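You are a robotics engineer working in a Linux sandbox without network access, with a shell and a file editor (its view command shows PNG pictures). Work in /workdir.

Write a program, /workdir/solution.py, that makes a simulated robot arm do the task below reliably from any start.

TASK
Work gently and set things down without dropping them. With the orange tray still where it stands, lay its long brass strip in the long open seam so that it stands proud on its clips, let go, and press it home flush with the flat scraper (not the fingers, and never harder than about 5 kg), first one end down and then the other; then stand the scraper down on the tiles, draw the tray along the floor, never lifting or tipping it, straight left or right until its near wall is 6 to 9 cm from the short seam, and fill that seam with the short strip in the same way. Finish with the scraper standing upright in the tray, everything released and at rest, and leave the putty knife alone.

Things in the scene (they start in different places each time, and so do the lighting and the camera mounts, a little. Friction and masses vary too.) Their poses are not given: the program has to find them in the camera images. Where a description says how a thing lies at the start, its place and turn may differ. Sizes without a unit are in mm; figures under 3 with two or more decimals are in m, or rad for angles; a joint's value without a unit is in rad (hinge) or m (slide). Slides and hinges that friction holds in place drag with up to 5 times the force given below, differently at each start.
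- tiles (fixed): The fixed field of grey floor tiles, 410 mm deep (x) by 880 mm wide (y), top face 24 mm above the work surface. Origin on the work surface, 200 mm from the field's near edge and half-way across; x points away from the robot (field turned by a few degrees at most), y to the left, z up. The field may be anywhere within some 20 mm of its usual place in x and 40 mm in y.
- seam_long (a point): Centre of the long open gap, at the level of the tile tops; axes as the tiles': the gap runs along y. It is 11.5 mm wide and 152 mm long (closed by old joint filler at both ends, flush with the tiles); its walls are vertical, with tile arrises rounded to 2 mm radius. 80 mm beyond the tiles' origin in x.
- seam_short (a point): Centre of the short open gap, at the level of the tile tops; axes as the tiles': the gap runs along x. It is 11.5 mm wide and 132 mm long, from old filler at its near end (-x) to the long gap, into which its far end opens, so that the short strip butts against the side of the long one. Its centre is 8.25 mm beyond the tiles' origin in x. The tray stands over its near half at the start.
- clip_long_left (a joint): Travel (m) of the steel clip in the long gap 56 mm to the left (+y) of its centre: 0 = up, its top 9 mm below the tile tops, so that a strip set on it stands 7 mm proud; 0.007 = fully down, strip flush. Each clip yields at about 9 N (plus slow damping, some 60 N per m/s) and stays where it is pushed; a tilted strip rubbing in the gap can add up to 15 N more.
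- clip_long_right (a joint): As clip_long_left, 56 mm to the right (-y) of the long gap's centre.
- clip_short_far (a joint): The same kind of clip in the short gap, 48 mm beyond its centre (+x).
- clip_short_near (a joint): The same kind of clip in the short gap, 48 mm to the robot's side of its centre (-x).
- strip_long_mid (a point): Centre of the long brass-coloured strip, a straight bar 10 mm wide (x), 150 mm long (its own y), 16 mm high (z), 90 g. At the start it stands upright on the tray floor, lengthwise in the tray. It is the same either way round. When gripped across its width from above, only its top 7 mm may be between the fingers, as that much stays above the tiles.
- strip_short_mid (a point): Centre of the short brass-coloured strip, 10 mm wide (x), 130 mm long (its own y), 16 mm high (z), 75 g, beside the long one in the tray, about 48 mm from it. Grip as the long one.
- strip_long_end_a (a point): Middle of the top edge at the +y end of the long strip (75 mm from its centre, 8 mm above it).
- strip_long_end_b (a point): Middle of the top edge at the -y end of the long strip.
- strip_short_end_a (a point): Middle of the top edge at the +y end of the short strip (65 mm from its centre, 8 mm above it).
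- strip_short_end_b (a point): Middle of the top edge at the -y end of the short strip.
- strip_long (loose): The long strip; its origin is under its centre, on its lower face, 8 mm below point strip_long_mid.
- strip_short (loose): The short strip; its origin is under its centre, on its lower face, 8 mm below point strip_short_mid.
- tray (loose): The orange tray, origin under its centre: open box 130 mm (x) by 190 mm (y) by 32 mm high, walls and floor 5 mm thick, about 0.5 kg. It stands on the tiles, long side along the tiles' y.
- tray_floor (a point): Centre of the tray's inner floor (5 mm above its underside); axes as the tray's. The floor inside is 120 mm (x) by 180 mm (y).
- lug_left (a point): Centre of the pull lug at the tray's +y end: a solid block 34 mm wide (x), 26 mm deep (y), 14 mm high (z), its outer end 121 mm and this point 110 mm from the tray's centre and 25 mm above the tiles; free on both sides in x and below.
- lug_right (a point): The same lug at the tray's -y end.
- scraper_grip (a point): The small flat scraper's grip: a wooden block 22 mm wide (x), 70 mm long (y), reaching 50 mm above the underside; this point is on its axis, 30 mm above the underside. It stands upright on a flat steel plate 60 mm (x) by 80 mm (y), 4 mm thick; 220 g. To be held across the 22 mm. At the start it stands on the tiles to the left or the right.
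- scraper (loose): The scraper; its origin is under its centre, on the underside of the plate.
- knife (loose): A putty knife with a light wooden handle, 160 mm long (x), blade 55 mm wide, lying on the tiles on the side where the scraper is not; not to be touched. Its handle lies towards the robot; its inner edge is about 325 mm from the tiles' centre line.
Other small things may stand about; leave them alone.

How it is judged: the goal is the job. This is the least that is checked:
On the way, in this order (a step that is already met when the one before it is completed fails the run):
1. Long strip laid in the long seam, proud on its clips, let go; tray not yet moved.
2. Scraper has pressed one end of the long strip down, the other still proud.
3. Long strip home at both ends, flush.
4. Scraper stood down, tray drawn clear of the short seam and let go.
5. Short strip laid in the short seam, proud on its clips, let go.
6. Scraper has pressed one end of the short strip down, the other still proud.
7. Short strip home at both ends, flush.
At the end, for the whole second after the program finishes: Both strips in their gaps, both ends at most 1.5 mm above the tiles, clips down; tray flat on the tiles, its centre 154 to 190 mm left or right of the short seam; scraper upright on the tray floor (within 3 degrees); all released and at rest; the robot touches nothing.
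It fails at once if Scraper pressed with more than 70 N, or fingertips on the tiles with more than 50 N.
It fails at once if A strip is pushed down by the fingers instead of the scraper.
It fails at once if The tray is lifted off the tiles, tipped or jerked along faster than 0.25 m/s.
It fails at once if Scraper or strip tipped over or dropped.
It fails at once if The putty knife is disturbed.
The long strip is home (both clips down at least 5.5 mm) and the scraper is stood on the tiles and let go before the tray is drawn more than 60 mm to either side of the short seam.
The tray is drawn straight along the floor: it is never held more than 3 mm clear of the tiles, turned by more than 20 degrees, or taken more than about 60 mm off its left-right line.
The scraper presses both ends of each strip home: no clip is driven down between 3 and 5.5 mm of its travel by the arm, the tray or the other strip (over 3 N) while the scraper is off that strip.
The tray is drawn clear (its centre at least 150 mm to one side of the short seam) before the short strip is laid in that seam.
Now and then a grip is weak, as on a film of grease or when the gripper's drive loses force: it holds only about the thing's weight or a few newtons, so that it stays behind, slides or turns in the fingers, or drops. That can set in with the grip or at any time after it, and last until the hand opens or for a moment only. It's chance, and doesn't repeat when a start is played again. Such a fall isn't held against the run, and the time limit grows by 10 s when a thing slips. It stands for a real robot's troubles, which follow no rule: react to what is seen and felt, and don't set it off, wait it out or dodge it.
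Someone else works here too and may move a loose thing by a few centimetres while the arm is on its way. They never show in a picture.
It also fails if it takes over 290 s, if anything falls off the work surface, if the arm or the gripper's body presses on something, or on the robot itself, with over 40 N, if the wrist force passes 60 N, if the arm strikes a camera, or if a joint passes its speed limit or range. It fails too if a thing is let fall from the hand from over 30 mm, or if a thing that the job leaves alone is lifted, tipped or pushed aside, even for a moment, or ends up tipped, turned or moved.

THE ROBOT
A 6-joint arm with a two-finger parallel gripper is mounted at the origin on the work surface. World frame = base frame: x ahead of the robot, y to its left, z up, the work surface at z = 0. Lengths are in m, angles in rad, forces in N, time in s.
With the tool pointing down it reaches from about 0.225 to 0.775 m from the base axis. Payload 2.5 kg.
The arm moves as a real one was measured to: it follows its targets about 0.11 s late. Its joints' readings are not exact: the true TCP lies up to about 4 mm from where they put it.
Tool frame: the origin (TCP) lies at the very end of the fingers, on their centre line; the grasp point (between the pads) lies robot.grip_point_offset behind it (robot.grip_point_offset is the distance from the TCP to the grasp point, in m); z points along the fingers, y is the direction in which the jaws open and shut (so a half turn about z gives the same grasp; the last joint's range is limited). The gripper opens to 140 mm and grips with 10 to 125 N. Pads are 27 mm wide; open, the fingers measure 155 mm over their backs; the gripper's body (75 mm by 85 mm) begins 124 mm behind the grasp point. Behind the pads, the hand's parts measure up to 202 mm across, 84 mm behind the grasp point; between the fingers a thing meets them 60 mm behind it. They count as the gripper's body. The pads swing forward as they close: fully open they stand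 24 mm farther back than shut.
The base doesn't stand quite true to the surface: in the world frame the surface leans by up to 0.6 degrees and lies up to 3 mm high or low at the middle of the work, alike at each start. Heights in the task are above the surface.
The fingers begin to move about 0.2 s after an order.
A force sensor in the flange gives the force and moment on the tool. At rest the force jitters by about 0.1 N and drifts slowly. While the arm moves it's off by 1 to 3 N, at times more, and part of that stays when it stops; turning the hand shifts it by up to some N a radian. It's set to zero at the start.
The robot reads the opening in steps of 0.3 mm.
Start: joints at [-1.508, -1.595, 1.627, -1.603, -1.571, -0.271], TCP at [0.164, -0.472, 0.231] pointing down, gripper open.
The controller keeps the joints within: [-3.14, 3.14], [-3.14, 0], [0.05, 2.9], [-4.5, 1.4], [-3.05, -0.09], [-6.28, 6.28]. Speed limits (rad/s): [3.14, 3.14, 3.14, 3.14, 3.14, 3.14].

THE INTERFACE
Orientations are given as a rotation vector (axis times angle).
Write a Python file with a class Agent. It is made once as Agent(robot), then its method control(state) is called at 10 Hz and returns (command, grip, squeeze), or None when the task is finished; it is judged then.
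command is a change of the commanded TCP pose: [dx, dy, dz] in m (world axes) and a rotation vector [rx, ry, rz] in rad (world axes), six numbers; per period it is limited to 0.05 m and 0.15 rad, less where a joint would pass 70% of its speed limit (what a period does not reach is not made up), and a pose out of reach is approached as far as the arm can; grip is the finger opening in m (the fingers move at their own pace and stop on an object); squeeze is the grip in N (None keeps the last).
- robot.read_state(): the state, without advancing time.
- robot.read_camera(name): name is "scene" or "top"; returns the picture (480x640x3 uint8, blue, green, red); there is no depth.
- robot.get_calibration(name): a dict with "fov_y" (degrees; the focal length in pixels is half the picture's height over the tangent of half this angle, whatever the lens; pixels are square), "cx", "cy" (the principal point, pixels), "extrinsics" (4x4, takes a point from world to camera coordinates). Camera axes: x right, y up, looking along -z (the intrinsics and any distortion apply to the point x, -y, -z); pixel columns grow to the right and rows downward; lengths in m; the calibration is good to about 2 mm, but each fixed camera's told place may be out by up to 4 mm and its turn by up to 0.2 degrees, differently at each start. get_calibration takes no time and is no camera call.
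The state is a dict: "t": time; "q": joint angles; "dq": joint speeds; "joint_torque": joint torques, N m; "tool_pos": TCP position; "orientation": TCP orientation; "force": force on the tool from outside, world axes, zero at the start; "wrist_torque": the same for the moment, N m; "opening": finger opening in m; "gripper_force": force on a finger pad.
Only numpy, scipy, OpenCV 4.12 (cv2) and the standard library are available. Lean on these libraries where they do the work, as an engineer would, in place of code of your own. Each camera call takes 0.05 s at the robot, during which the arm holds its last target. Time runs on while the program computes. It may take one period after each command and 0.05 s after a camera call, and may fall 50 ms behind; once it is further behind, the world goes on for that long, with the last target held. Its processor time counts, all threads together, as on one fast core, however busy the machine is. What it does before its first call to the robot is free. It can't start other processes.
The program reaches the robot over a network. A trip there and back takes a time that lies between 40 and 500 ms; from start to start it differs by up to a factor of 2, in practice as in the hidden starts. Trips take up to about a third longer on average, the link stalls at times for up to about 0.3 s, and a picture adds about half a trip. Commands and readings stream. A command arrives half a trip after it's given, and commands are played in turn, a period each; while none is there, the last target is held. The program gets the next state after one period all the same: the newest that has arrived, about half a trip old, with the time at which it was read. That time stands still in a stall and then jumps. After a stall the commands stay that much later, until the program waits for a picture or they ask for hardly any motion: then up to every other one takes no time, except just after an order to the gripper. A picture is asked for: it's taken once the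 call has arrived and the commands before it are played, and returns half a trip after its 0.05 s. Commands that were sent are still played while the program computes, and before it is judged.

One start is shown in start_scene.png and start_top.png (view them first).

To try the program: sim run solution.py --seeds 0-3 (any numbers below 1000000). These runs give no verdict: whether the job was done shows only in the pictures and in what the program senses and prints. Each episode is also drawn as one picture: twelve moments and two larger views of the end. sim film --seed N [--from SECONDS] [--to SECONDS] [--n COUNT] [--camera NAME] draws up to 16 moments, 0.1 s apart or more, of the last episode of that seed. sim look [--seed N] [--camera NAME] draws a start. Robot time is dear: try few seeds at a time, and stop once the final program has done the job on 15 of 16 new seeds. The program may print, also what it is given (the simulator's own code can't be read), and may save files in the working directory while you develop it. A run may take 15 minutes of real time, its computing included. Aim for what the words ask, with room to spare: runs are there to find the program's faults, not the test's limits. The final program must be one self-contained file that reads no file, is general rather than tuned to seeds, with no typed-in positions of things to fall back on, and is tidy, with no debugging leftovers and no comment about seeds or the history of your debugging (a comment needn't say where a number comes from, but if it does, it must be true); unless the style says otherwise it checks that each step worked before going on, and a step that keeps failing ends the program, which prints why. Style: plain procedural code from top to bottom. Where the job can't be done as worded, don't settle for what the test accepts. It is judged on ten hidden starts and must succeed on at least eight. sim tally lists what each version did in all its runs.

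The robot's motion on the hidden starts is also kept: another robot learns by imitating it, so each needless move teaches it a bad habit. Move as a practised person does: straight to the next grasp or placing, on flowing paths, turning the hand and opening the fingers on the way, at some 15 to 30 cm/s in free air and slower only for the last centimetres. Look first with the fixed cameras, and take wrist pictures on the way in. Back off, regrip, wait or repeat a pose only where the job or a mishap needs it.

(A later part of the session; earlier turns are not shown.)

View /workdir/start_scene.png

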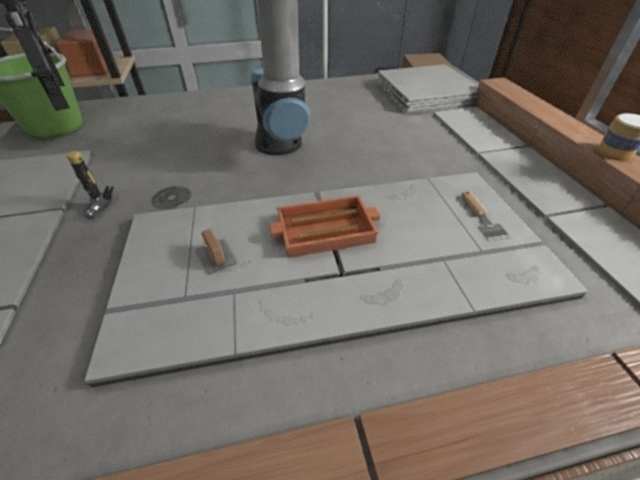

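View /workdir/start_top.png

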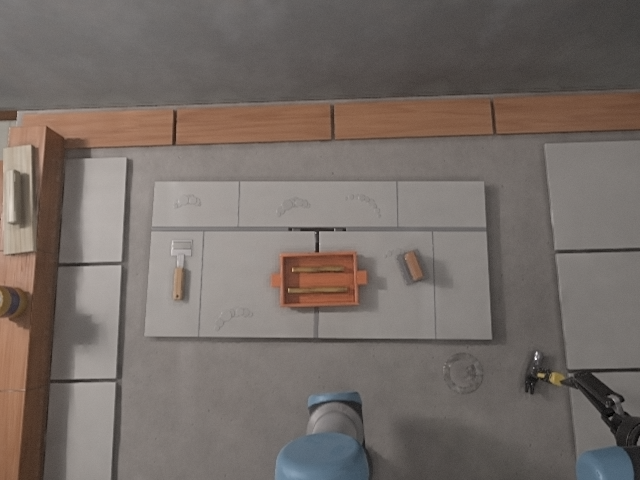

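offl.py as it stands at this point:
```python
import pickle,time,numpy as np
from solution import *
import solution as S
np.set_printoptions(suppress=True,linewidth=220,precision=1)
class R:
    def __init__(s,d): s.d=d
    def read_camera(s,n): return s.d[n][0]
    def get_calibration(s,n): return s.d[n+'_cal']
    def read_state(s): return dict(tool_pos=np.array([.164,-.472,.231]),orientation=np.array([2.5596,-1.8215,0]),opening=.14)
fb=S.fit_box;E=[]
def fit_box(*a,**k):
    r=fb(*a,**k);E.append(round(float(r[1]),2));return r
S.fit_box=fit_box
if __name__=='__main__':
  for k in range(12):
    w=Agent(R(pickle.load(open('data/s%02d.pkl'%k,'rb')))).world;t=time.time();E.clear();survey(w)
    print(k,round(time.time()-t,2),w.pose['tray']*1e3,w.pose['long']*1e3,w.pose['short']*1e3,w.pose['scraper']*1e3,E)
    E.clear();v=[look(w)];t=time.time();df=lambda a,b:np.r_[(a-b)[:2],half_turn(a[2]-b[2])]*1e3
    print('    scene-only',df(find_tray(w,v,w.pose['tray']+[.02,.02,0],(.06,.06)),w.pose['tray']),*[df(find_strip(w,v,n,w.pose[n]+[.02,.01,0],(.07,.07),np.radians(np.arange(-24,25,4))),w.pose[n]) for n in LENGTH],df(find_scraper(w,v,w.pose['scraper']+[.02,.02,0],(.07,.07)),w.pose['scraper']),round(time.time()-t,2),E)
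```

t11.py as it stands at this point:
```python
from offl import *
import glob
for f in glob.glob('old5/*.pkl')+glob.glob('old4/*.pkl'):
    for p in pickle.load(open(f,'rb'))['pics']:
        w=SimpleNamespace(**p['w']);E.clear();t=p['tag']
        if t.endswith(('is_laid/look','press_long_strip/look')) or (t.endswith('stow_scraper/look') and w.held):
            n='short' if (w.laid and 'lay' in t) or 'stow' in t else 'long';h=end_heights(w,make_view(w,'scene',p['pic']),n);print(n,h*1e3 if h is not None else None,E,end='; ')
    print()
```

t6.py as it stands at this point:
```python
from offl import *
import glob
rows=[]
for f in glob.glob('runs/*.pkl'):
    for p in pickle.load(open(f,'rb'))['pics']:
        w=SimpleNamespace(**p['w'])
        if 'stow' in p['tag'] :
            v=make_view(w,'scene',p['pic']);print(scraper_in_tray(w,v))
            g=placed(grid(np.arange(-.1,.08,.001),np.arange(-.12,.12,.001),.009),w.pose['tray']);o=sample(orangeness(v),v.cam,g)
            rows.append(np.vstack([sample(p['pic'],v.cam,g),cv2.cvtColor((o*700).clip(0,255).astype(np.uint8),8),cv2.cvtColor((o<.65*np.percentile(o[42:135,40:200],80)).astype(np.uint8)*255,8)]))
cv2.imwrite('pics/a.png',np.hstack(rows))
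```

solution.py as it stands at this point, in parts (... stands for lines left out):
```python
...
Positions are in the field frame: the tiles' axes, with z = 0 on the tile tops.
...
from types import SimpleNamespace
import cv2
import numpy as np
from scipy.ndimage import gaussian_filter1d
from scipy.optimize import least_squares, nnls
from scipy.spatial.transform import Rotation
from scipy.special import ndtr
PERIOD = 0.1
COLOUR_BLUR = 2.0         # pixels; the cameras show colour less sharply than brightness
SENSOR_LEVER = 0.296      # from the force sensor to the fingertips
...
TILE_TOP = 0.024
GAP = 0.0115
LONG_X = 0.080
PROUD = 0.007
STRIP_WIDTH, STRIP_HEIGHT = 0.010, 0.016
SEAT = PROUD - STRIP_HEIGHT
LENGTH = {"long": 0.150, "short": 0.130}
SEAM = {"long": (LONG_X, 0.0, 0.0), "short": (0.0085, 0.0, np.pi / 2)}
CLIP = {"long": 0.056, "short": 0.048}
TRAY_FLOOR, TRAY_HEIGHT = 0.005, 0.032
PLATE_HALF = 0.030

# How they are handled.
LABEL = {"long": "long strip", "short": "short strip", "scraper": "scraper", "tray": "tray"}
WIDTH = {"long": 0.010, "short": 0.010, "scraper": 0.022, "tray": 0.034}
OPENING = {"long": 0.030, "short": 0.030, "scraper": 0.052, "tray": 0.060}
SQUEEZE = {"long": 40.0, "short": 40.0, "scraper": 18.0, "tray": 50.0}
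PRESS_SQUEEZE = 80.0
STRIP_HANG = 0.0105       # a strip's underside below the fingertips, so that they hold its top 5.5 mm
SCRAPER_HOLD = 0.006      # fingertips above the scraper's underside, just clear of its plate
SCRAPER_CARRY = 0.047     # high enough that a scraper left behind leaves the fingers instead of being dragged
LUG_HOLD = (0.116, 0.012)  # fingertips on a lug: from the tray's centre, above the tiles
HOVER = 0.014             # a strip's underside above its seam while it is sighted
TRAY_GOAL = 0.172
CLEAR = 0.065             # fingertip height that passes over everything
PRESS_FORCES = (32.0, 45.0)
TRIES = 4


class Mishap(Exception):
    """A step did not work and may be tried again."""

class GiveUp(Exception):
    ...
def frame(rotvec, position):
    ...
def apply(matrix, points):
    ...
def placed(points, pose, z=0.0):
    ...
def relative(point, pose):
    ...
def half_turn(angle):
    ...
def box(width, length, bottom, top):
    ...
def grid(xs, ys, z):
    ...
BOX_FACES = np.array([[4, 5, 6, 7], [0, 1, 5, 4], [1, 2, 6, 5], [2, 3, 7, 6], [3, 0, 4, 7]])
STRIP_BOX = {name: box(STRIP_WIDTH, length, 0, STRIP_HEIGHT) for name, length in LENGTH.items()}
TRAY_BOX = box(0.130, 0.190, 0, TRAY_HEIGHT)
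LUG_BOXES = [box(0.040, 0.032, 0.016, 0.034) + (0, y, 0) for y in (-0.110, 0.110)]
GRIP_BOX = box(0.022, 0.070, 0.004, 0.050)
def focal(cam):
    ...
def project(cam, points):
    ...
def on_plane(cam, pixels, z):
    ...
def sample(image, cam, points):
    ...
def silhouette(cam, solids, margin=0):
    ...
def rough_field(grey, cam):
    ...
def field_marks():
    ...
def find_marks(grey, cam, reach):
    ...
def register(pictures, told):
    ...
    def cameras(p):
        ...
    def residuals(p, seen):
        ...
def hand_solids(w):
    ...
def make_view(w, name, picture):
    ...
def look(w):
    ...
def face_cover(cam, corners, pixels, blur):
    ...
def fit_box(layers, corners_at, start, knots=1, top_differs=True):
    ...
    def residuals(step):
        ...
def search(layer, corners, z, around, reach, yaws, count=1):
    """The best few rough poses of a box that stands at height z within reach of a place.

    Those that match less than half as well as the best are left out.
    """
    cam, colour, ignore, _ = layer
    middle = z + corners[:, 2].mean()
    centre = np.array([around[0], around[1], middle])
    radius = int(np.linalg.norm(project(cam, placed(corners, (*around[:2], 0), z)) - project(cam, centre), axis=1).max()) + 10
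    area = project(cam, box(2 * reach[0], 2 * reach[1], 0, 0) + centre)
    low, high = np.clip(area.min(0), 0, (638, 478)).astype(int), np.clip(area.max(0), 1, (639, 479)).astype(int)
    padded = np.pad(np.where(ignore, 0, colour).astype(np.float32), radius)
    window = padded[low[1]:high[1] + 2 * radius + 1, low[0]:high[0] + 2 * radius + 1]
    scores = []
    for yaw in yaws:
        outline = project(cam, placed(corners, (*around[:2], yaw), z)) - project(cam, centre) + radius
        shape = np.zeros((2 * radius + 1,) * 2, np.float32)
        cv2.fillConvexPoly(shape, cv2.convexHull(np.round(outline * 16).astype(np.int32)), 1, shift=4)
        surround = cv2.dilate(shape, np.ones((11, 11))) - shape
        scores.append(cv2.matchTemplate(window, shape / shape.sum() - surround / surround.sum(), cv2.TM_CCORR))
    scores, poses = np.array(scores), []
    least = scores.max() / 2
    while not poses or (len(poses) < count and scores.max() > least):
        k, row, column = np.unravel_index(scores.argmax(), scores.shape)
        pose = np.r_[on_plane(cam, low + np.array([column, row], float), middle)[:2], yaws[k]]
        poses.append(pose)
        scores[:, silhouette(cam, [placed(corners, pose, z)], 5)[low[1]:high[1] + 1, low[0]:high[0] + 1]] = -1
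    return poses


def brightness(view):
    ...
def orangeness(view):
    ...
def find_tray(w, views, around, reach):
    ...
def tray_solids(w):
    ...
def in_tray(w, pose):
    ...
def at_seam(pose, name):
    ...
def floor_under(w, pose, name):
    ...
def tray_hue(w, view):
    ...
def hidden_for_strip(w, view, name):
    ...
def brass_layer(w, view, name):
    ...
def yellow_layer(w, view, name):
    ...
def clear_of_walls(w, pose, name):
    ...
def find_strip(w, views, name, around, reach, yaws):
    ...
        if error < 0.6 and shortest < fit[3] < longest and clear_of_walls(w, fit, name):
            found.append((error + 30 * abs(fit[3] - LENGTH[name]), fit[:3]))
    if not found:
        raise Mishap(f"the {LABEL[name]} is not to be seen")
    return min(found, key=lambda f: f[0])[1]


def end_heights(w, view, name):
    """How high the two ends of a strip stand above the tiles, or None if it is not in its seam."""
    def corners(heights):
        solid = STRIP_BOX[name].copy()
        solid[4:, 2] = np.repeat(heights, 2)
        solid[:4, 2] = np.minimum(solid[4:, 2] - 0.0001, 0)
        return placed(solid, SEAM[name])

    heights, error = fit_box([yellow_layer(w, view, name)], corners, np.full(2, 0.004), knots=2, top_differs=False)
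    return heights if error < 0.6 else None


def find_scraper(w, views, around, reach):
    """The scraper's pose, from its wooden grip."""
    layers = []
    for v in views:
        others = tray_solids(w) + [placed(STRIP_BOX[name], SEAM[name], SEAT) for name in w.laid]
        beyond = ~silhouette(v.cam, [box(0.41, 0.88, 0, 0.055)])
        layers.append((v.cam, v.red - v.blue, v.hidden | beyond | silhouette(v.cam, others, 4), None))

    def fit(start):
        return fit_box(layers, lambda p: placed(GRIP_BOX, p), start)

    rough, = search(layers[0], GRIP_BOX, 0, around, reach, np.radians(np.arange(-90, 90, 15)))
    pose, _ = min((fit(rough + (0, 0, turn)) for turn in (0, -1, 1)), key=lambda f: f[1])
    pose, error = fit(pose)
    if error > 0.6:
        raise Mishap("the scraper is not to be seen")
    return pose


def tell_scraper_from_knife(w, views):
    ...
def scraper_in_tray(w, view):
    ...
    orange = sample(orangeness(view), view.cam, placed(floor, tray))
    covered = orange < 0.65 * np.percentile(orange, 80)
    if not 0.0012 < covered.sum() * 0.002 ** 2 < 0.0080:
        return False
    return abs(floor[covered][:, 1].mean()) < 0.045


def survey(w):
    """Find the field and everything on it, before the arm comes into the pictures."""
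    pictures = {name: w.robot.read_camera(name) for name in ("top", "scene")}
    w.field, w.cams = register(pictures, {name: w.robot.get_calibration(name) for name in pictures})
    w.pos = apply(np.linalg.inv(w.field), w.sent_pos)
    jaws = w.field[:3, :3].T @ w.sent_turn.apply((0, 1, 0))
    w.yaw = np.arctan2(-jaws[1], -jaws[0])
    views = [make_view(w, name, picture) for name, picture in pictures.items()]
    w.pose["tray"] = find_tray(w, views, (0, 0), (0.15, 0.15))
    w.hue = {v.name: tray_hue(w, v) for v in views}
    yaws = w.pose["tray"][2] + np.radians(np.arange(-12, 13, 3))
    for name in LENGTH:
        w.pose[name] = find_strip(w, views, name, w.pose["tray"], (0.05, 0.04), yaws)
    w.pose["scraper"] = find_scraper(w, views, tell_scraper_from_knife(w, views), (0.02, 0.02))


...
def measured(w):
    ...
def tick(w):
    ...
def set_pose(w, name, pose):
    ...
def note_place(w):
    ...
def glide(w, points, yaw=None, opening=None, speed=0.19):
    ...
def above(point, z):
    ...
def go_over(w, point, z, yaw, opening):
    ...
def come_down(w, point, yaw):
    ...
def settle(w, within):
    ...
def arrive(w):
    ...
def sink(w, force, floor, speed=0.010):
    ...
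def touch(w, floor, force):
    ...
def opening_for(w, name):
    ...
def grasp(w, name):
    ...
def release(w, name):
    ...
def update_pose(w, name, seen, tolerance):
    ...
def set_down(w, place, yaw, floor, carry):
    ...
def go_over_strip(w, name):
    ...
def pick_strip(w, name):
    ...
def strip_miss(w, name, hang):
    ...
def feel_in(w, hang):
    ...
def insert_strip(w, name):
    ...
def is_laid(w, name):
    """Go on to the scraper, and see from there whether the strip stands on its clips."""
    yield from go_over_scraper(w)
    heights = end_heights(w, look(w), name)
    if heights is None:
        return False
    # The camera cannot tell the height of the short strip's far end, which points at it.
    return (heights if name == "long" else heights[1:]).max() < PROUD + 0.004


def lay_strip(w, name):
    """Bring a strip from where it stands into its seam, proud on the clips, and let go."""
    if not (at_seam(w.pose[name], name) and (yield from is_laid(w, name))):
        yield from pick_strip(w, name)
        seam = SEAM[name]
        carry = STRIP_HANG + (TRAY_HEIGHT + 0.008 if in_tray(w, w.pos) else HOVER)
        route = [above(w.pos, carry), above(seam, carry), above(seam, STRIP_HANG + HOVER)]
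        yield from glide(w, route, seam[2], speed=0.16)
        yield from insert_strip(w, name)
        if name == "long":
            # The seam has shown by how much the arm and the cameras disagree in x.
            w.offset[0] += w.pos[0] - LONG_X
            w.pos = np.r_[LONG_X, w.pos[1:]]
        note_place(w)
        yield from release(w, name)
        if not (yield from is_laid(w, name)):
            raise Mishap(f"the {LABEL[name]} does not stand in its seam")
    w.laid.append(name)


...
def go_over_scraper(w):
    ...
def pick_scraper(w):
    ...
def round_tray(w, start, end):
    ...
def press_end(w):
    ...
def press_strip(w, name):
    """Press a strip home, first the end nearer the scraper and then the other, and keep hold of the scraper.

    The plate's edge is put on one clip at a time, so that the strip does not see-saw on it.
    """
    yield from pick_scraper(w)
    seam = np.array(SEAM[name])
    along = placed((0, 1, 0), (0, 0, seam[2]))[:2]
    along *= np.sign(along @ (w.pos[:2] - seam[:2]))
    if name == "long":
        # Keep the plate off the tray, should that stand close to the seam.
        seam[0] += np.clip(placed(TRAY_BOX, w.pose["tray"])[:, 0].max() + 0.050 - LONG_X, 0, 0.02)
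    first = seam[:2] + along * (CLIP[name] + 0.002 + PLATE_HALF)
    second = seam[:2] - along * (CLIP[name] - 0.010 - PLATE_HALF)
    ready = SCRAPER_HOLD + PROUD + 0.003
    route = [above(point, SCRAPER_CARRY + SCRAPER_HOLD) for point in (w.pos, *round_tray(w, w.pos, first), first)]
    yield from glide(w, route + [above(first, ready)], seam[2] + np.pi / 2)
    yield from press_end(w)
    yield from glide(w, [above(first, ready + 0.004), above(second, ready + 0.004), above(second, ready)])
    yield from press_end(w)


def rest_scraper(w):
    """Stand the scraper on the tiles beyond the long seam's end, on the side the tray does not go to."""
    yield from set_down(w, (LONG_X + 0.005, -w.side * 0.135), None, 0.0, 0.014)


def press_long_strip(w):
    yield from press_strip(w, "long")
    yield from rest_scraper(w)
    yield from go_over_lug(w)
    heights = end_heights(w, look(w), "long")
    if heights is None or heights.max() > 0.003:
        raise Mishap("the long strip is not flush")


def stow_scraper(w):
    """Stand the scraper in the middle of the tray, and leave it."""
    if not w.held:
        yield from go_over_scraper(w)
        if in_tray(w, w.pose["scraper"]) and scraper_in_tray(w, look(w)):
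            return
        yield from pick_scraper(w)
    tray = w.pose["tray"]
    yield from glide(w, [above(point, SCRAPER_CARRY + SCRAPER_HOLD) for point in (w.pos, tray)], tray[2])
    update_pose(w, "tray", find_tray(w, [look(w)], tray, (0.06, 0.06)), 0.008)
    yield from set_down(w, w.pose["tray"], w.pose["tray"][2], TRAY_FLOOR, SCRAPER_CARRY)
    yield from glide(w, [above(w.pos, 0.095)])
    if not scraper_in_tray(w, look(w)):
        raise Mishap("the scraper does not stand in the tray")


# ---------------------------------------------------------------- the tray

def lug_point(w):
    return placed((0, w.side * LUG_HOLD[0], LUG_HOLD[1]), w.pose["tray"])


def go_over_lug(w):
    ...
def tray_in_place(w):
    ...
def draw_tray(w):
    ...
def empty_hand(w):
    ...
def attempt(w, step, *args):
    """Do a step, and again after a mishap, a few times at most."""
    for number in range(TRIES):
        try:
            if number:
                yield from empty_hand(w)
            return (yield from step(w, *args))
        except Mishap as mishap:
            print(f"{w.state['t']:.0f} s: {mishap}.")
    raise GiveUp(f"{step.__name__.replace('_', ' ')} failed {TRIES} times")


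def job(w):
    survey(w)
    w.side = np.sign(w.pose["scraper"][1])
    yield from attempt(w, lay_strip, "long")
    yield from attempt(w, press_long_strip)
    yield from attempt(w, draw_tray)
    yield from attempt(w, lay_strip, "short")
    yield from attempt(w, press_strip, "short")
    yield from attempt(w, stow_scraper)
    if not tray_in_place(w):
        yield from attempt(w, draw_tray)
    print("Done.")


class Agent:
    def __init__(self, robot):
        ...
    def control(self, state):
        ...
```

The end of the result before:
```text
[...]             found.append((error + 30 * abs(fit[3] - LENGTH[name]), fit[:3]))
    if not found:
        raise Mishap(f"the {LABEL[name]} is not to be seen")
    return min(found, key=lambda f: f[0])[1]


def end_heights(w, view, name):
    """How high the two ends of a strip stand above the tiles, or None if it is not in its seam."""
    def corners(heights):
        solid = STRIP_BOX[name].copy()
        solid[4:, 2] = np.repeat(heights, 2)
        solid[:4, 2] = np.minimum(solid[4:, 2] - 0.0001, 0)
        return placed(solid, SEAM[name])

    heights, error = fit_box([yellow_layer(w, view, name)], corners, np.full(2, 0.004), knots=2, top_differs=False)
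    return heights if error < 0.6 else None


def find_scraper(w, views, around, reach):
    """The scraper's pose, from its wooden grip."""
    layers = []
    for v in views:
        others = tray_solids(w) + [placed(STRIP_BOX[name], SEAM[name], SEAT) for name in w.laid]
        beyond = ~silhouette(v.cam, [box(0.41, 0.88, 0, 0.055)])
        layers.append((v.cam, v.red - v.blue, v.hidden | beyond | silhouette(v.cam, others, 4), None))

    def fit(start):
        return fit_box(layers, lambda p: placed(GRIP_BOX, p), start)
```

```bash
cd /workdir; python3 - <<'E'
s=open('solution.py').read()
def rep(a,b):
    global s
    assert s.count(a)==1,(s.count(a),a); s=s.replace(a,b)
def between(a,b,new):
    global s
    i=s.index(a);j=s.index(b,i);s=s[:i]+new+s[j:]
between("def end_heights","def find_scraper",'''def height_in_seam(w, view, name):
    """How high a strip's higher end stands above the tiles; infinite if it is not seen in its seam.

    The short strip points at the camera, which can only tell one height for it, mainly that of its near end.
    """
    def corners(heights):
        solid = STRIP_BOX[name].copy()
        solid[4:, 2] = np.repeat(heights, 4 // len(heights))
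        solid[:4, 2] = np.minimum(solid[4:, 2] - 0.0001, 0)
        return placed(solid, SEAM[name])

    start = np.full(2 if name == "long" else 1, 0.004)
    heights, error = fit_box([yellow_layer(w, view, name)], corners, start, knots=2, top_differs=False)
    return heights.max() if error < 0.45 else np.inf


''')
between('''    heights = end_heights(w, look(w), name)
    if heights is None:''',"def lay_strip",'''    return height_in_seam(w, look(w), name) < PROUD + 0.004


''')
rep('''    yield from pick_scraper(w)
    seam = np.array''','''    if not w.held:
        yield from pick_scraper(w)
    seam = np.array''')
between("def press_long_strip","# ---------------------------------------------------------------- the tray",'''def put_scraper_by(w):
    """Stand the scraper aside and go on to the tray's lug."""
    if not w.held:
        yield from pick_scraper(w)
    yield from rest_scraper(w)
    yield from go_over_lug(w)


def bring_scraper_over_tray(w):
    """Carry the scraper over the tray's middle, unless it has already come to stand in the tray."""
    if not w.held:
        yield from go_over_scraper(w)
        if in_tray(w, w.pose["scraper"]) and scraper_in_tray(w, look(w)):
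            return
        yield from pick_scraper(w)
    route = [above(point, SCRAPER_CARRY + SCRAPER_HOLD) for point in (w.pos, w.pose["tray"])]
    if np.linalg.norm(route[-1] - w.pos) > 0.001:
        yield from glide(w, route, w.pose["tray"][2])


def stow_scraper(w):
    """Stand the scraper in the middle of the tray, and leave it."""
    yield from bring_scraper_over_tray(w)
    update_pose(w, "tray", find_tray(w, [look(w)], w.pose["tray"], (0.06, 0.06)), 0.008)
    if w.held:
        yield from set_down(w, w.pose["tray"], w.pose["tray"][2], TRAY_FLOOR, SCRAPER_CARRY)
        yield from go_over_scraper(w)
    if not scraper_in_tray(w, look(w)):
        raise Mishap("the scraper does not stand in the tray")


''')
rep('''            print(f"{w.state['t']:.0f} s: {mishap}.")
''','''            print(f"{w.state['t']:.0f} s: {mishap}.")
            w.view = None
''')
rep("def job(w):",'''def press_until_flush(w, name, move_on):
    """Press a strip, move on towards the next step, and see from there that the strip is flush."""
    for _ in range(TRIES):
        yield from attempt(w, press_strip, name)
        yield from attempt(w, move_on)
        if height_in_seam(w, look(w), name) < 0.0025:
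            return
        print(f"{w.state['t']:.0f} s: the {LABEL[name]} is not flush.")
    raise GiveUp(f"the {LABEL[name]} does not stay flush")


def job(w):''')
rep("attempt(w, press_long_strip)",'press_until_flush(w, "long", put_scraper_by)')
rep('attempt(w, press_strip, "short")','press_until_flush(w, "short", bring_scraper_over_tray)')
rep("TRIES = 4","TRIES = 5")
rep('''    radius = int(np.linalg.norm(project(cam, placed(corners, (*around[:2], 0), z)) - project(cam, centre), axis=1).max()) + 10
''','''    upright = project(cam, placed(corners, (*around[:2], 0), z)) - project(cam, centre)
    radius = int(np.linalg.norm(upright, axis=1).max()) + 10
'''.replace('upright','extent'))
open('solution.py','w').write(s)
t=open('t11.py').read().replace("end_heights","height_in_seam").replace("h*1e3 if h is not None else None","round(h*1e3,1)");open('t11.py','w').write(t)
E
python3 t11.py; sed -n '/^# -* moving/,$p' solution.py; awk 'length>120' solution.py; python3 -m pyflakes solution.py
```

```text
long 6.9 [0.06]; long -0.1 [0.07]; short 5.8 [0.1]; short 1.8 [0.11]; 
long 6.4 [0.06]; long -0.1 [0.07]; short 5.1 [0.08]; short 0.6 [0.07]; 
long 6.5 [0.06]; long -0.2 [0.07]; short 4.7 [0.08]; short 1.2 [0.1]; 
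long 6.9 [0.06]; long -0.0 [0.08]; short 5.9 [0.1]; short 0.5 [0.13]; 
long 7.0 [0.08]; long 0.1 [0.1]; short 4.7 [0.12]; short 0.1 [0.14]; 
long 6.7 [0.05]; long -0.3 [0.06]; short 8.7 [0.11]; short 4.1 [0.09]; 
long 6.2 [0.06]; long -0.0 [0.08]; short 6.7 [0.1]; short 1.6 [0.11]; 
long 7.1 [0.08]; 
long 8.1 [0.07]; long -0.2 [0.08]; short 5.4 [0.16]; short -0.1 [0.17]; 
long 7.3 [0.05]; long 0.1 [0.05]; short 5.9 [0.11]; short 1.2 [0.11]; 
long 6.7 [0.07]; long -0.3 [0.09]; short 6.0 [0.08]; short 0.6 [0.09]; 
long 6.0 [0.06]; long -0.2 [0.06]; short 5.7 [0.07]; short 1.6 [0.09]; 
long 6.4 [0.06]; long -0.2 [0.06]; short 5.6 [0.12]; short 0.5 [0.08]; 

long 6.4 [0.07]; long -0.1 [0.08]; short 6.0 [0.13]; short 0.2 [0.13]; 
long 7.6 [0.09]; long 0.0 [0.12]; short 6.9 [0.11]; short 1.0 [0.12]; 
long 6.6 [0.05]; long -0.2 [0.06]; short 7.5 [0.08]; short 1.8 [0.09]; 
long 5.6 [0.11]; long -0.9 [0.1]; short 6.5 [0.09]; short 0.0 [0.11]; 
# ---------------------------------------------------------------- moving

def measured(w):
    """Where the fingertips were last read to be."""
    return apply(np.linalg.inv(w.field), w.state["tool_pos"]) - w.offset


def tick(w):
    """Command the pose in w.pos and w.yaw for one period, and watch what the hand holds."""
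    position = apply(w.field, w.pos + w.offset)
    turn = Rotation.from_matrix(w.field[:3, :3]) * Rotation.from_euler("xz", (np.pi, w.yaw - np.pi / 2))
    command = np.r_[position - w.sent_pos, (turn * w.sent_turn.inv()).as_rotvec()]
    w.sent_pos, w.sent_turn, w.view = position, turn, None
    yield command, w.opening, w.squeeze
    w.forces = w.forces[-11:] + [w.state["force"][2]]
    if w.held and w.state["opening"] < WIDTH[w.held] - 0.006:
        name = w.held
        note_place(w)
        w.held = None
        raise Mishap(f"the {LABEL[name]} slipped out of the fingers")


def set_pose(w, name, pose):
    """Record a thing's pose; what stands in the tray goes with it."""
    if name == "tray":
        old = w.pose["tray"]
        for other in [n for n in w.pose if n != "tray" and in_tray(w, w.pose[n])]:
            x, y, _ = placed((*relative(w.pose[other], old), 0), pose)
            w.pose[other] = np.array([x, y, w.pose[other][2] + pose[2] - old[2]])
    w.pose[name] = pose


def note_place(w):
    """Remember that the thing in the hand is about where the hand is."""
    lug = (0, w.side * LUG_HOLD[0], 0) if w.held == "tray" else (0, 0, 0)
    yaw = w.pose["tray"][2] if w.held == "tray" else w.yaw
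    set_pose(w, w.held, np.r_[(measured(w) - placed(lug, (0, 0, yaw)))[:2], yaw])
    w.unsure.add(w.held)


def glide(w, points, yaw=None, opening=None, speed=0.19):
    """Move through points in one flowing motion: each leg starts before the last has ended.

    The hand turns, and the fingers take their new opening, during the longest leg.
    """
    start, start_yaw = w.pos, w.yaw
    legs = np.diff(np.vstack([start, points]), axis=0)
    lengths = np.linalg.norm(legs, axis=1)
    times = np.maximum(lengths / speed, np.sqrt(lengths * 6) + 0.02)
    main = np.linalg.norm(legs[:, :2], axis=1).argmax()
    turn = 0.0 if yaw is None else half_turn(yaw - start_yaw)
    if abs(start_yaw + turn) > 3.5:
        turn -= np.pi * np.sign(start_yaw + turn)
    times[main] = max(times[main], abs(turn) / 0.9)
    begins = np.r_[0, np.cumsum(times[:-1] - 0.5 * np.minimum(times[:-1], times[1:]))]
    total = begins[-1] + times[-1]
    for t in np.linspace(0, total, int(np.ceil(total / PERIOD)) + 1)[1:]:
        done = (1 - np.cos(np.pi * np.clip((t - begins) / times, 0, 1))) / 2
        w.pos, w.yaw = start + done @ legs, start_yaw + turn * done[main]
        if opening is not None and done[main] > 0.1:
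            w.opening = opening
        yield from tick(w)


def above(point, z):
    return np.array([point[0], point[1], z])


def go_over(w, point, z, yaw, opening):
    """Take the empty hand to height z over a point, passing above whatever stands between."""
    points = [above(point, z)]
    if np.linalg.norm(points[0] - w.pos) < 0.001:
        return
    if w.pos[2] < CLEAR - 0.01:
        points.insert(0, above(w.pos, CLEAR))
    yield from glide(w, points, yaw, opening)


def come_down(w, point, yaw):
    """Lower the open hand to a point, first moving across if the thing there has shifted."""
    shifted = np.linalg.norm(point[:2] - w.pos[:2]) > 0.001
    yield from glide(w, [above(point, w.pos[2]), point] if shifted else [point], yaw)


def settle(w, within):
    """Let the arm catch up with its target."""
    for _ in range(10):
        if np.linalg.norm(measured(w) - w.pos) < within:
            return
        yield from tick(w)


def arrive(w):
    """Let the arm all but catch up, unless it meets something first; returns the vertical force in free air."""
    free = np.median(w.forces)
    for _ in range(10):
        if np.linalg.norm(measured(w) - w.pos) < 0.0015 or w.state["force"][2] > free + 5:
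            break
        yield from tick(w)
    return min(w.state["force"][2], free + 1.5)


def sink(w, force, floor, speed=0.010):
    """One period of going down, with the target never so far ahead that it could push harder than force.

    That holds however late the readings are. The arm's stiffness falls with its reach.
    """
    stiffness = 5400 / np.sum(w.sent_pos[:2] ** 2)
    lead = measured(w)[2] - force / stiffness
    w.pos = above(w.pos, min(w.pos[2], max(w.pos[2] - speed * PERIOD, lead, floor)))
    yield from tick(w)


def touch(w, floor, force):
    """Go down gently until something is felt; returns the height there, or None on reaching the floor."""
    rest = yield from arrive(w)
    deadline = w.state["t"] + 12
    while w.state["force"][2] - rest < 2.5:
        if measured(w)[2] < floor + 0.0003 or w.state["t"] > deadline:
            return None
        yield from sink(w, force, floor)
    w.pos = above(w.pos, measured(w)[2])
    return w.pos[2]


def opening_for(w, name):
    """The opening with which to go round a thing; less for a strip close to a wall or to the other strip."""
    pose = w.pose[name]
    if name not in LENGTH or not in_tray(w, pose):
        return OPENING[name]
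    room = [0.060 - abs(relative(pose, w.pose["tray"])[0])]
    room += [abs(relative(pose, w.pose[n])[0]) - STRIP_WIDTH / 2 for n in LENGTH if n != name and n not in w.laid]
    return np.clip(2 * (min(room) - 0.012), 0.017, OPENING[name])


def grasp(w, name):
    """Shut the fingers and check that they hold something of the right width firmly."""
    w.opening, w.squeeze, w.shut_on = 0.0, SQUEEZE[name], name
    for _ in range(15):
        before = w.state["opening"]
        yield from tick(w)
        if w.state["gripper_force"] > 0.7 * w.squeeze and abs(w.state["opening"] - before) < 0.001:
            break
    if not -0.005 < w.state["opening"] - WIDTH[name] < 0.002 or w.state["gripper_force"] < 0.5 * w.squeeze:
        w.unsure.add(name)
        raise Mishap(f"no firm grip on the {LABEL[name]} (the fingers are {1000 * w.state['opening']:.0f} mm apart)")
    w.held = name


def release(w, name):
    """Open the fingers clear of a thing."""
    w.held, w.shut_on, w.opening = None, None, opening_for(w, name)
    for _ in range(20):
        yield from tick(w)
        if w.state["opening"] > WIDTH[name] + 0.004:
            return
    raise GiveUp("the fingers do not open")


def update_pose(w, name, seen, tolerance):
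    """Take a new sighting if the thing may have moved; else the first, from two cameras, is the better."""
    old = w.pose[name]
    moved = np.linalg.norm(seen[:2] - old[:2]) > tolerance or abs(half_turn(seen[2] - old[2])) > 20 * tolerance
    if moved or name in w.unsure:
        set_pose(w, name, seen)
    w.unsure.discard(name)


def set_down(w, place, yaw, floor, carry):
    """Carry what the hand holds to a place, with its underside at height carry; stand it there and let go."""
    name = w.held
    hang = SCRAPER_HOLD if name == "scraper" else STRIP_HANG
    route = [above(point, max(carry + hang, w.pos[2])) for point in (w.pos, place)]
    yield from glide(w, route + [above(place, floor + hang + 0.004)], yaw)
    z = yield from touch(w, floor + hang - 0.006, 16)
    w.pose[name] = np.r_[w.pos[:2], w.yaw]
    yield from release(w, name)
    if z is None:
        w.unsure.add(name)
        raise Mishap(f"the {LABEL[name]} was not felt to touch down")


# ---------------------------------------------------------------- the strips

def go_over_strip(w, name):
    yield from go_over(w, w.pose[name], CLEAR, w.pose[name][2], opening_for(w, name))


def pick_strip(w, name):
    """Take a strip by its top. The first time, the fingertips gauge the floor beside it."""
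    yield from go_over_strip(w, name)
    update_pose(w, "tray", find_tray(w, [look(w)], w.pose["tray"], (0.06, 0.06)), 0.005)
    turns = np.arange(-90, 90, 4) if name in w.unsure else np.arange(-24, 25, 4)
    seen = find_strip(w, [look(w)], name, w.pose[name], (0.08, 0.08), w.pose[name][2] + np.radians(turns))
    update_pose(w, name, seen, 0.003)
    pose = w.pose[name]
    floor, w.opening = floor_under(w, pose, name), opening_for(w, name)
    if w.gauged:
        yield from come_down(w, above(pose, floor + STRIP_HANG), pose[2])
    else:
        yield from come_down(w, above(pose, floor + 0.004), pose[2])
        z = yield from touch(w, floor - 0.010, 26)
        if z is None:
            raise Mishap("no floor was felt beside the strip")
        w.offset[2], w.gauged = z - floor, True
        w.pos = above(w.pos, floor)
        yield from glide(w, [above(pose, floor + STRIP_HANG)])
    yield from grasp(w, name)


def strip_miss(w, name, hang):
    """How far the strip in the hand, hanging so far below the fingertips, is from being over its seam."""
    layer = yellow_layer(w, look(w), name)
    z, xy = measured(w)[2] - hang, w.pos[:2]
    for _ in range(2):
        xy, error = fit_box([layer], lambda p: placed(STRIP_BOX[name], (*p, w.yaw), z), xy, knots=2, top_differs=False)
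    if error > 0.45 or np.linalg.norm(xy - w.pos[:2]) > 0.015:
        raise Mishap(f"the {LABEL[name]} does not sit right in the fingers")
    return xy - SEAM[name][:2]


def feel_in(w, hang):
    """Lower the held strip, giving way to the seam's rounded edges; returns how high its underside stops."""
    rest = yield from arrive(w)
    rest_torque, deadline = np.array(w.state["wrist_torque"]), w.state["t"] + 8
    while True:
        depth = measured(w)[2] - hang
        near_clips = depth < SEAT + 0.0025
        if w.state["force"][2] - rest > (2.5 if near_clips else 7) or depth < SEAT - 0.002 or w.state["t"] > deadline:
            w.pos = above(w.pos, depth + hang)
            return depth
        push = np.cross(w.state["wrist_torque"] - rest_torque, (0, 0, -1)) @ w.field[:3, :3] / SENSOR_LEVER
        if np.linalg.norm(push) > 1:
            w.pos = above(w.pos + 0.00003 * push, w.pos[2])
        yield from sink(w, 10 if near_clips else 22, hang + SEAT - 0.003)


def insert_strip(w, name):
    """Line the held strip up with its seam and lower it on to the clips; if it catches, try close by."""
    hang, aim = STRIP_HANG, None
    shifts = [(0, 0), (0, 0.0017), (0, -0.0017), (0.002, 0), (-0.002, 0), (0, 0.0034), (0, -0.0034)]
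    while shifts and hang < STRIP_HEIGHT:
        if aim is None:
            yield from settle(w, 0.0005)
            aim = w.pos[:2] - strip_miss(w, name, hang)
        start = placed((*shifts[0], hang + 0.0015), (*aim, SEAM[name][2]))
        yield from glide(w, [above(w.pos, start[2]), start] if w.pos[2] < start[2] else [start])
        depth = yield from feel_in(w, hang)
        if depth < SEAT + 0.0025:
            return
        if depth > 0.001:
            # It met the tiles early, so it has slid down in the fingers and was sighted at the wrong height.
            hang, aim = hang + depth, None
            yield from glide(w, [above(w.pos, hang + HOVER)])
        else:
            shifts.pop(0)
    raise Mishap(f"the {LABEL[name]} does not go into its seam")


def is_laid(w, name):
    """Go on to the scraper, and see from there whether the strip stands on its clips."""
    yield from go_over_scraper(w)
    return height_in_seam(w, look(w), name) < PROUD + 0.004


def lay_strip(w, name):
    """Bring a strip from where it stands into its seam, proud on the clips, and let go."""
    if not (at_seam(w.pose[name], name) and (yield from is_laid(w, name))):
        yield from pick_strip(w, name)
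        seam = SEAM[name]
        carry = STRIP_HANG + (TRAY_HEIGHT + 0.008 if in_tray(w, w.pos) else HOVER)
        route = [above(w.pos, carry), above(seam, carry), above(seam, STRIP_HANG + HOVER)]
        yield from glide(w, route, seam[2], speed=0.16)
        yield from insert_strip(w, name)
        if name == "long":
            # The seam has shown by how much the arm and the cameras disagree in x.
            w.offset[0] += w.pos[0] - LONG_X
            w.pos = np.r_[LONG_X, w.pos[1:]]
        note_place(w)
        yield from release(w, name)
        if not (yield from is_laid(w, name)):
            raise Mishap(f"the {LABEL[name]} does not stand in its seam")
    w.laid.append(name)


# ---------------------------------------------------------------- the scraper

def go_over_scraper(w):
    yield from go_over(w, w.pose["scraper"], 0.095, w.pose["scraper"][2], OPENING["scraper"])


def pick_scraper(w):
    """Take the scraper by its grip. If it was lost it may stand on a strip, so then its plate is felt for."""
    yield from go_over_scraper(w)
    lost = "scraper" in w.unsure
    update_pose(w, "scraper", find_scraper(w, [look(w)], w.pose["scraper"], (0.09, 0.09)), 0.009)
    pose = w.pose["scraper"]
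    if lost and np.hypot(pose[0] - 0.04, pose[1]) < 0.14:
        yield from come_down(w, above(pose, SCRAPER_HOLD + PROUD + 0.002), pose[2])
        if (yield from touch(w, SCRAPER_HOLD, 16)) is not None:
            yield from glide(w, [w.pos + (0, 0, 0.003)])
    else:
        yield from come_down(w, above(pose, SCRAPER_HOLD), pose[2])
    yield from grasp(w, "scraper")


def round_tray(w, start, end):
    """A point by which the scraper passes the tray's far corner, if its straight way is too close."""
    for point in np.linspace(start[:2], end[:2], 20):
        x, y = np.maximum(abs(relative(point, w.pose["tray"])) - (0.065, 0.121), 0)
        if np.hypot(x, y) < 0.055 and abs(start[1] - w.pose["tray"][1]) > 0.121:
            return [placed((0.135, np.sign(start[1] - w.pose["tray"][1]) * 0.175, 0), w.pose["tray"])]
    return []


def press_end(w):
    """Press the strip under the plate's edge down until it stops, flush."""
    w.squeeze = PRESS_SQUEEZE
    rest = yield from arrive(w)
    met, track, deadline = None, [], w.state["t"] + 12
    for limit in PRESS_FORCES:
        while True:
            z, t, force = measured(w)[2], w.state["t"], w.state["force"][2] - rest
            if met is None and force > 3:
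                met = z
            track.append((t, z))
            before = [height for time, height in track if time < t - 0.18]
            if force > 0.7 * limit and before and before[-1] - z < 0.0003:
                break
            loose = w.state["opening"] > WIDTH["scraper"] + 0.002 or w.state["gripper_force"] < 8
            if loose or t > deadline or z < SCRAPER_HOLD - 0.006:
                raise Mishap("the scraper gave way in the fingers")
            yield from sink(w, limit, -0.01)
        if met - z > PROUD - 0.0012 or z < SCRAPER_HOLD + 0.0015:
            w.pos, w.squeeze = above(w.pos, z), SQUEEZE["scraper"]
            return
    raise Mishap("the strip does not go down under the greatest allowed force")


def press_strip(w, name):
    """Press a strip home, first the end nearer the scraper and then the other, and keep hold of the scraper.

    The plate's edge is put on one clip at a time, so that the strip does not see-saw on it.
    """
    if not w.held:
        yield from pick_scraper(w)
    seam = np.array(SEAM[name])
    along = placed((0, 1, 0), (0, 0, seam[2]))[:2]
    along *= np.sign(along @ (w.pos[:2] - seam[:2]))
    if name == "long":
        # Keep the plate off the tray, should that stand close to the seam.
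        seam[0] += np.clip(placed(TRAY_BOX, w.pose["tray"])[:, 0].max() + 0.050 - LONG_X, 0, 0.02)
    first = seam[:2] + along * (CLIP[name] + 0.002 + PLATE_HALF)
    second = seam[:2] - along * (CLIP[name] - 0.010 - PLATE_HALF)
    ready = SCRAPER_HOLD + PROUD + 0.003
    route = [above(point, SCRAPER_CARRY + SCRAPER_HOLD) for point in (w.pos, *round_tray(w, w.pos, first), first)]
    yield from glide(w, route + [above(first, ready)], seam[2] + np.pi / 2)
    yield from press_end(w)
    yield from glide(w, [above(first, ready + 0.004), above(second, ready + 0.004), above(second, ready)])
    yield from press_end(w)


def rest_scraper(w):
    """Stand the scraper on the tiles beyond the long seam's end, on the side the tray does not go to."""
    yield from set_down(w, (LONG_X + 0.005, -w.side * 0.135), None, 0.0, 0.014)


def put_scraper_by(w):
    """Stand the scraper aside and go on to the tray's lug."""
    if not w.held:
        yield from pick_scraper(w)
    yield from rest_scraper(w)
    yield from go_over_lug(w)


def bring_scraper_over_tray(w):
    """Carry the scraper over the tray's middle, unless it has already come to stand in the tray."""
    if not w.held:
        yield from go_over_scraper(w)
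        if in_tray(w, w.pose["scraper"]) and scraper_in_tray(w, look(w)):
            return
        yield from pick_scraper(w)
    route = [above(point, SCRAPER_CARRY + SCRAPER_HOLD) for point in (w.pos, w.pose["tray"])]
    if np.linalg.norm(route[-1] - w.pos) > 0.001:
        yield from glide(w, route, w.pose["tray"][2])


def stow_scraper(w):
    """Stand the scraper in the middle of the tray, and leave it."""
    yield from bring_scraper_over_tray(w)
    update_pose(w, "tray", find_tray(w, [look(w)], w.pose["tray"], (0.06, 0.06)), 0.008)
    if w.held:
        yield from set_down(w, w.pose["tray"], w.pose["tray"][2], TRAY_FLOOR, SCRAPER_CARRY)
        yield from go_over_scraper(w)
    if not scraper_in_tray(w, look(w)):
        raise Mishap("the scraper does not stand in the tray")


# ---------------------------------------------------------------- the tray

def lug_point(w):
    return placed((0, w.side * LUG_HOLD[0], LUG_HOLD[1]), w.pose["tray"])


def go_over_lug(w):
    yield from go_over(w, lug_point(w), CLEAR, w.pose["tray"][2], OPENING["tray"])


def tray_in_place(w):
    return abs(w.side * w.pose["tray"][1] - TRAY_GOAL) < 0.010


def draw_tray(w):
    """Draw the tray by its leading lug until it is clear of the short seam."""
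    yield from go_over_lug(w)
    update_pose(w, "tray", find_tray(w, [look(w)], w.pose["tray"], (0.06, 0.12)), 0.005)
    yield from come_down(w, lug_point(w), w.pose["tray"][2])
    yield from grasp(w, "tray")
    shift = np.array([0, w.side * TRAY_GOAL - w.pose["tray"][1], 0])
    # Sinking a little on the way keeps the lug pressed down rather than raised if the floor is misjudged.
    yield from glide(w, [w.pos + shift - (0, 0, 0.0004)], speed=0.09)
    yield from settle(w, 0.003)
    yield from release(w, "tray")
    set_pose(w, "tray", w.pose["tray"] + shift)
    if "short" in w.laid:
        yield from go_over_lug(w)
    else:
        yield from go_over_strip(w, "short")
    update_pose(w, "tray", find_tray(w, [look(w)], w.pose["tray"], (0.06, 0.12)), 0.005)
    if not tray_in_place(w):
        raise Mishap("the tray did not come the whole way")


# ---------------------------------------------------------------- the job

def empty_hand(w):
    """After a mishap, put down what is still held, or open the fingers."""
    if w.held == "scraper":
        w.squeeze = SQUEEZE["scraper"]
        yield from rest_scraper(w)
    elif w.held in LENGTH:
        beside = (LONG_X + 0.030, 0) if w.held == "long" else (0, -w.side * 0.030)
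        yield from set_down(w, beside, None, 0.0, 0.008)
    elif w.shut_on:
        yield from release(w, w.shut_on)


def attempt(w, step, *args):
    """Do a step, and again after a mishap, a few times at most."""
    for number in range(TRIES):
        try:
            if number:
                yield from empty_hand(w)
            return (yield from step(w, *args))
        except Mishap as mishap:
            print(f"{w.state['t']:.0f} s: {mishap}.")
            w.view = None
    raise GiveUp(f"{step.__name__.replace('_', ' ')} failed {TRIES} times")


def press_until_flush(w, name, move_on):
    """Press a strip, move on towards the next step, and see from there that the strip is flush."""
    for _ in range(TRIES):
        yield from attempt(w, press_strip, name)
        yield from attempt(w, move_on)
        if height_in_seam(w, look(w), name) < 0.0025:
            return
        print(f"{w.state['t']:.0f} s: the {LABEL[name]} is not flush.")
    raise GiveUp(f"the {LABEL[name]} does not stay flush")


def job(w):
    survey(w)
    w.side = np.sign(w.pose["scraper"][1])
    yield from attempt(w, lay_strip, "long")
    yield from press_until_flush(w, "long", put_scraper_by)
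    yield from attempt(w, draw_tray)
    yield from attempt(w, lay_strip, "short")
    yield from press_until_flush(w, "short", bring_scraper_over_tray)
    yield from attempt(w, stow_scraper)
    if not tray_in_place(w):
        yield from attempt(w, draw_tray)
    print("Done.")


class Agent:
    def __init__(self, robot):
        state = robot.read_state()
        self.world = SimpleNamespace(
            robot=robot, state=state, forces=[], view=None,
            sent_pos=np.array(state["tool_pos"]), sent_turn=Rotation.from_rotvec(state["orientation"]),
            offset=np.zeros(3), gauged=False, opening=state["opening"], squeeze=None,
            held=None, shut_on=None, pose={}, unsure=set(), laid=[])
        self.steps = job(self.world)

    def control(self, state):
        self.world.state = state
        try:
            return next(self.steps, None)
        except (Mishap, GiveUp) as reason:
            print(f"Stopped: {reason}.")
            return None
```

```bash
cd /workdir; python3 - <<'E'
s=open('solution.py').read()
def rep(a,b,n=1):
    global s
    assert s.count(a)==n,(s.count(a),a); s=s.replace(a,b)
def between(a,b,new):
    global s
    i=s.index(a);j=s.index(b,i);s=s[:i]+new+s[j:]
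rep("which can only tell one height for it, mainly that of its near end.","which can only tell the height of its near end.")
rep("np.repeat(heights, 4 // len(heights))","np.repeat(heights, 2)")
rep('''    start = np.full(2 if name == "long" else 1, 0.004)
    heights, error = fit_box([yellow_layer(w, view, name)], corners, start, knots=2, top_differs=False)
    return heights.max() if error < 0.45 else np.inf
''','''    heights, error = fit_box([yellow_layer(w, view, name)], corners, np.full(2, 0.004), knots=2, top_differs=False)
    if error > 0.45:
        return np.inf
    return heights.max() if name == "long" else heights[1]
''')
rep("def survey(w):",'''def plate_height(w, view):
    """How high the scraper is that hangs over the tray, from where its plate's far edge hides the orange."""
    heights = np.arange(TRAY_FLOOR, SCRAPER_CARRY + 0.010, 0.001)
    pose = (*w.pos[:2], w.pose["tray"][2])
    edge = np.array([placed(grid([PLATE_HALF], np.linspace(-0.025, 0.025, 11), z)[0], pose) for z in heights])
    orange = sample(orangeness(view), view.cam, edge).mean(1)
    return heights[gaussian_filter1d(orange, 2, order=1).argmin()]


def survey(w):''')
rep('"scraper": 18.0','"scraper": 14.0')
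rep("TRIES = 5","PRESS_FORCES = (32.0, 45.0)  # the second only if the first is not enough\nGIVE = 0.00003            # m per period that the hand yields to each newton from the side\nTRIES = 5")
rep("CLEAR = 0.065             # fingertip height that passes over everything\nPRESS_FORCES = (32.0, 45.0)\n","CLEAR = 0.065             # fingertip height that passes over everything\n")
rep("0.00003 * push","GIVE * push")
rep('''    w.held = name


def release''','''    w.held, w.hang = name, SCRAPER_HOLD if name == "scraper" else STRIP_HANG


def release''')
rep('''    name = w.held
    hang = SCRAPER_HOLD if name == "scraper" else STRIP_HANG
''','''    name, hang = w.held, w.hang
''')
rep("floor + hang - 0.006, 16","floor + hang - 0.008, 16")
rep("held=None, shut_on=None,","held=None, hang=0.0, shut_on=None,")
# strips use w.hang too
rep("def strip_miss(w, name, hang):","def strip_miss(w, name):")
rep("How far the strip in the hand, hanging so far below the fingertips, is from","How far the strip in the hand is from")
rep("z, xy = measured(w)[2] - hang,","z, xy = measured(w)[2] - w.hang,")
between("def feel_in","def is_laid",'''def feel_in(w):
    """Lower the held strip, giving way to the seam's rounded edges; returns how high its underside stops."""
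    rest = yield from arrive(w)
    rest_torque, deadline = np.array(w.state["wrist_torque"]), w.state["t"] + 8
    while True:
        depth = measured(w)[2] - w.hang
        near_clips = depth < SEAT + 0.0025
        if w.state["force"][2] - rest > (2.5 if near_clips else 7) or depth < SEAT - 0.002 or w.state["t"] > deadline:
            w.pos = above(w.pos, depth + w.hang)
            return depth
        push = np.cross(w.state["wrist_torque"] - rest_torque, (0, 0, -1)) @ w.field[:3, :3] / SENSOR_LEVER
        if np.linalg.norm(push) > 1:
            w.pos = above(w.pos + GIVE * push, w.pos[2])
        yield from sink(w, 10 if near_clips else 22, w.hang + SEAT - 0.003)


def insert_strip(w, name):
    """Line the held strip up with its seam and lower it on to the clips; if it catches, try close by."""
    aim = None
    shifts = [(0, 0), (0, 0.0017), (0, -0.0017), (0.002, 0), (-0.002, 0), (0, 0.0034), (0, -0.0034)]
    while shifts and w.hang < STRIP_HEIGHT:
        if aim is None:
            yield from settle(w, 0.0005)
            aim = w.pos[:2] - strip_miss(w, name)
        start = placed((*shifts[0], w.hang + 0.0015), (*aim, SEAM[name][2]))
        yield from glide(w, [above(w.pos, start[2]), start] if w.pos[2] < start[2] else [start])
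        depth = yield from feel_in(w)
        if depth < SEAT + 0.0025:
            return
        if depth > 0.001:
            # It met the tiles early, so it has slid down in the fingers and was sighted at the wrong height.
            w.hang, aim = w.hang + depth, None
            yield from glide(w, [above(w.pos, w.hang + HOVER)])
        else:
            shifts.pop(0)
    raise Mishap(f"the {LABEL[name]} does not go into its seam")


''')
rep('''        if met - z > PROUD - 0.0012 or z < SCRAPER_HOLD + 0.0015:
            w.pos, w.squeeze = above(w.pos, z), SQUEEZE["scraper"]
''','''        if met - z > PROUD - 0.0012 or z < w.hang + 0.0015:
            w.pos, w.hang = above(w.pos, z), z
''')
rep("z < SCRAPER_HOLD - 0.006:","z < 0:")
between("    ready = SCRAPER_HOLD + PROUD","def put_scraper_by",'''    ready = PROUD + 0.003
    route = [above(point, w.hang + SCRAPER_CARRY) for point in (w.pos, *round_tray(w, w.pos, first), first)]
    yield from glide(w, route + [above(first, w.hang + ready)], seam[2] + np.pi / 2)
    yield from press_end(w)
    yield from glide(w, [above(first, w.hang + ready), above(second, w.hang + ready)])
    yield from press_end(w)


def rest_scraper(w, carry):
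    """Stand the scraper on the tiles beyond the long seam's end, on the side the tray does not go to."""
    yield from set_down(w, (LONG_X + 0.005, -w.side * 0.135), None, 0.0, carry)


''')
rep('''    yield from rest_scraper(w)
    yield from go_over_lug''','''    yield from rest_scraper(w, 0.006)
    yield from go_over_lug''')
rep('''        w.squeeze = SQUEEZE["scraper"]
        yield from rest_scraper(w)''','''        yield from rest_scraper(w, PROUD + 0.007)''')
rep("above(point, SCRAPER_CARRY + SCRAPER_HOLD) for point in (w.pos, w.pose","above(point, w.hang + SCRAPER_CARRY) for point in (w.pos, w.pose")
rep('''    if w.held:
        yield from set_down(w, w.pose["tray"], w.pose["tray"][2], TRAY_FLOOR, SCRAPER_CARRY)
''','''    if w.held:
        slid = SCRAPER_CARRY - plate_height(w, look(w))
        if slid > 0.004:
            w.hang += slid
        yield from set_down(w, w.pose["tray"], w.pose["tray"][2], TRAY_FLOOR, TRAY_FLOOR)
''')
rep("with its underside at height carry;","with its underside at least at height carry;")
rep('''    """Carry what the hand holds to a place, with its underside at least at height carry; stand it there and let go."""''','''    """Carry what the hand holds to a place, at height carry or above; stand it there and let go."""''')
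rep("class Agent:\n",'''class Agent:
    """Runs the job. All that the program knows is kept in one record, called w above:

    pos, yaw, opening, squeeze: what is commanded; offset: the arm's reading less the truth;
    held, hang: the thing in the hand, and how far its underside is below the fingertips;
    pose: where each loose thing is; unsure: those that may not be there; laid: the strips in their seams;
    side: +1 or -1, the way the tray is drawn, which is away from the knife.
    """

''')
open('solution.py','w').write(s)
E
cat > t12.py <<'E'
from offl import *
import glob
for f in glob.glob('old5/*.pkl')+glob.glob('old4/*.pkl')+glob.glob('runs/*.pkl'):
    for p in pickle.load(open(f,'rb'))['pics']:
        w=SimpleNamespace(**p['w'])
        if p['tag'].endswith('stow_scraper/look') and w.held:
            v=make_view(w,'scene',p['pic']);L=pickle.load(open(f,'rb'))['log'];z=[l for l in L if 'touch' in l['tag']][-1]['meas'][2]
            print(round(plate_height(w,v)*1e3), 'true %.1f'%((w.pos[2]-z+.005)*1e3), 'flush %.1f'%(height_in_seam(w,v,'short')*1e3),end=' | ')
E
python3 t12.py; awk 'length>120' solution.py
```

```text
47 true 45.7 flush 0.1 | 46 true 46.1 flush 0.3 | 47 true 45.4 flush 0.1 | 47 true 45.4 flush 0.1 | 43 true 44.9 flush -1.6 | 47 true 45.4 flush 0.7 | 48 true 45.9 flush 0.1 | 50 true 46.5 flush 0.0 | 48 true 46.4 flush -0.1 | 43 true 45.3 flush 0.1 | 48 true 45.1 flush 0.1 | 46 true 45.1 flush 0.1 | 45 true 46.4 flush -0.3 | 45 true 45.1 flush 0.1 | 44 true 46.0 flush 0.4 | 46 true 46.2 flush -0.2 | 46 true 45.7 flush 0.2 | 46 true 46.0 flush 0.1 | 48 true 46.5 flush -0.4 |
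```

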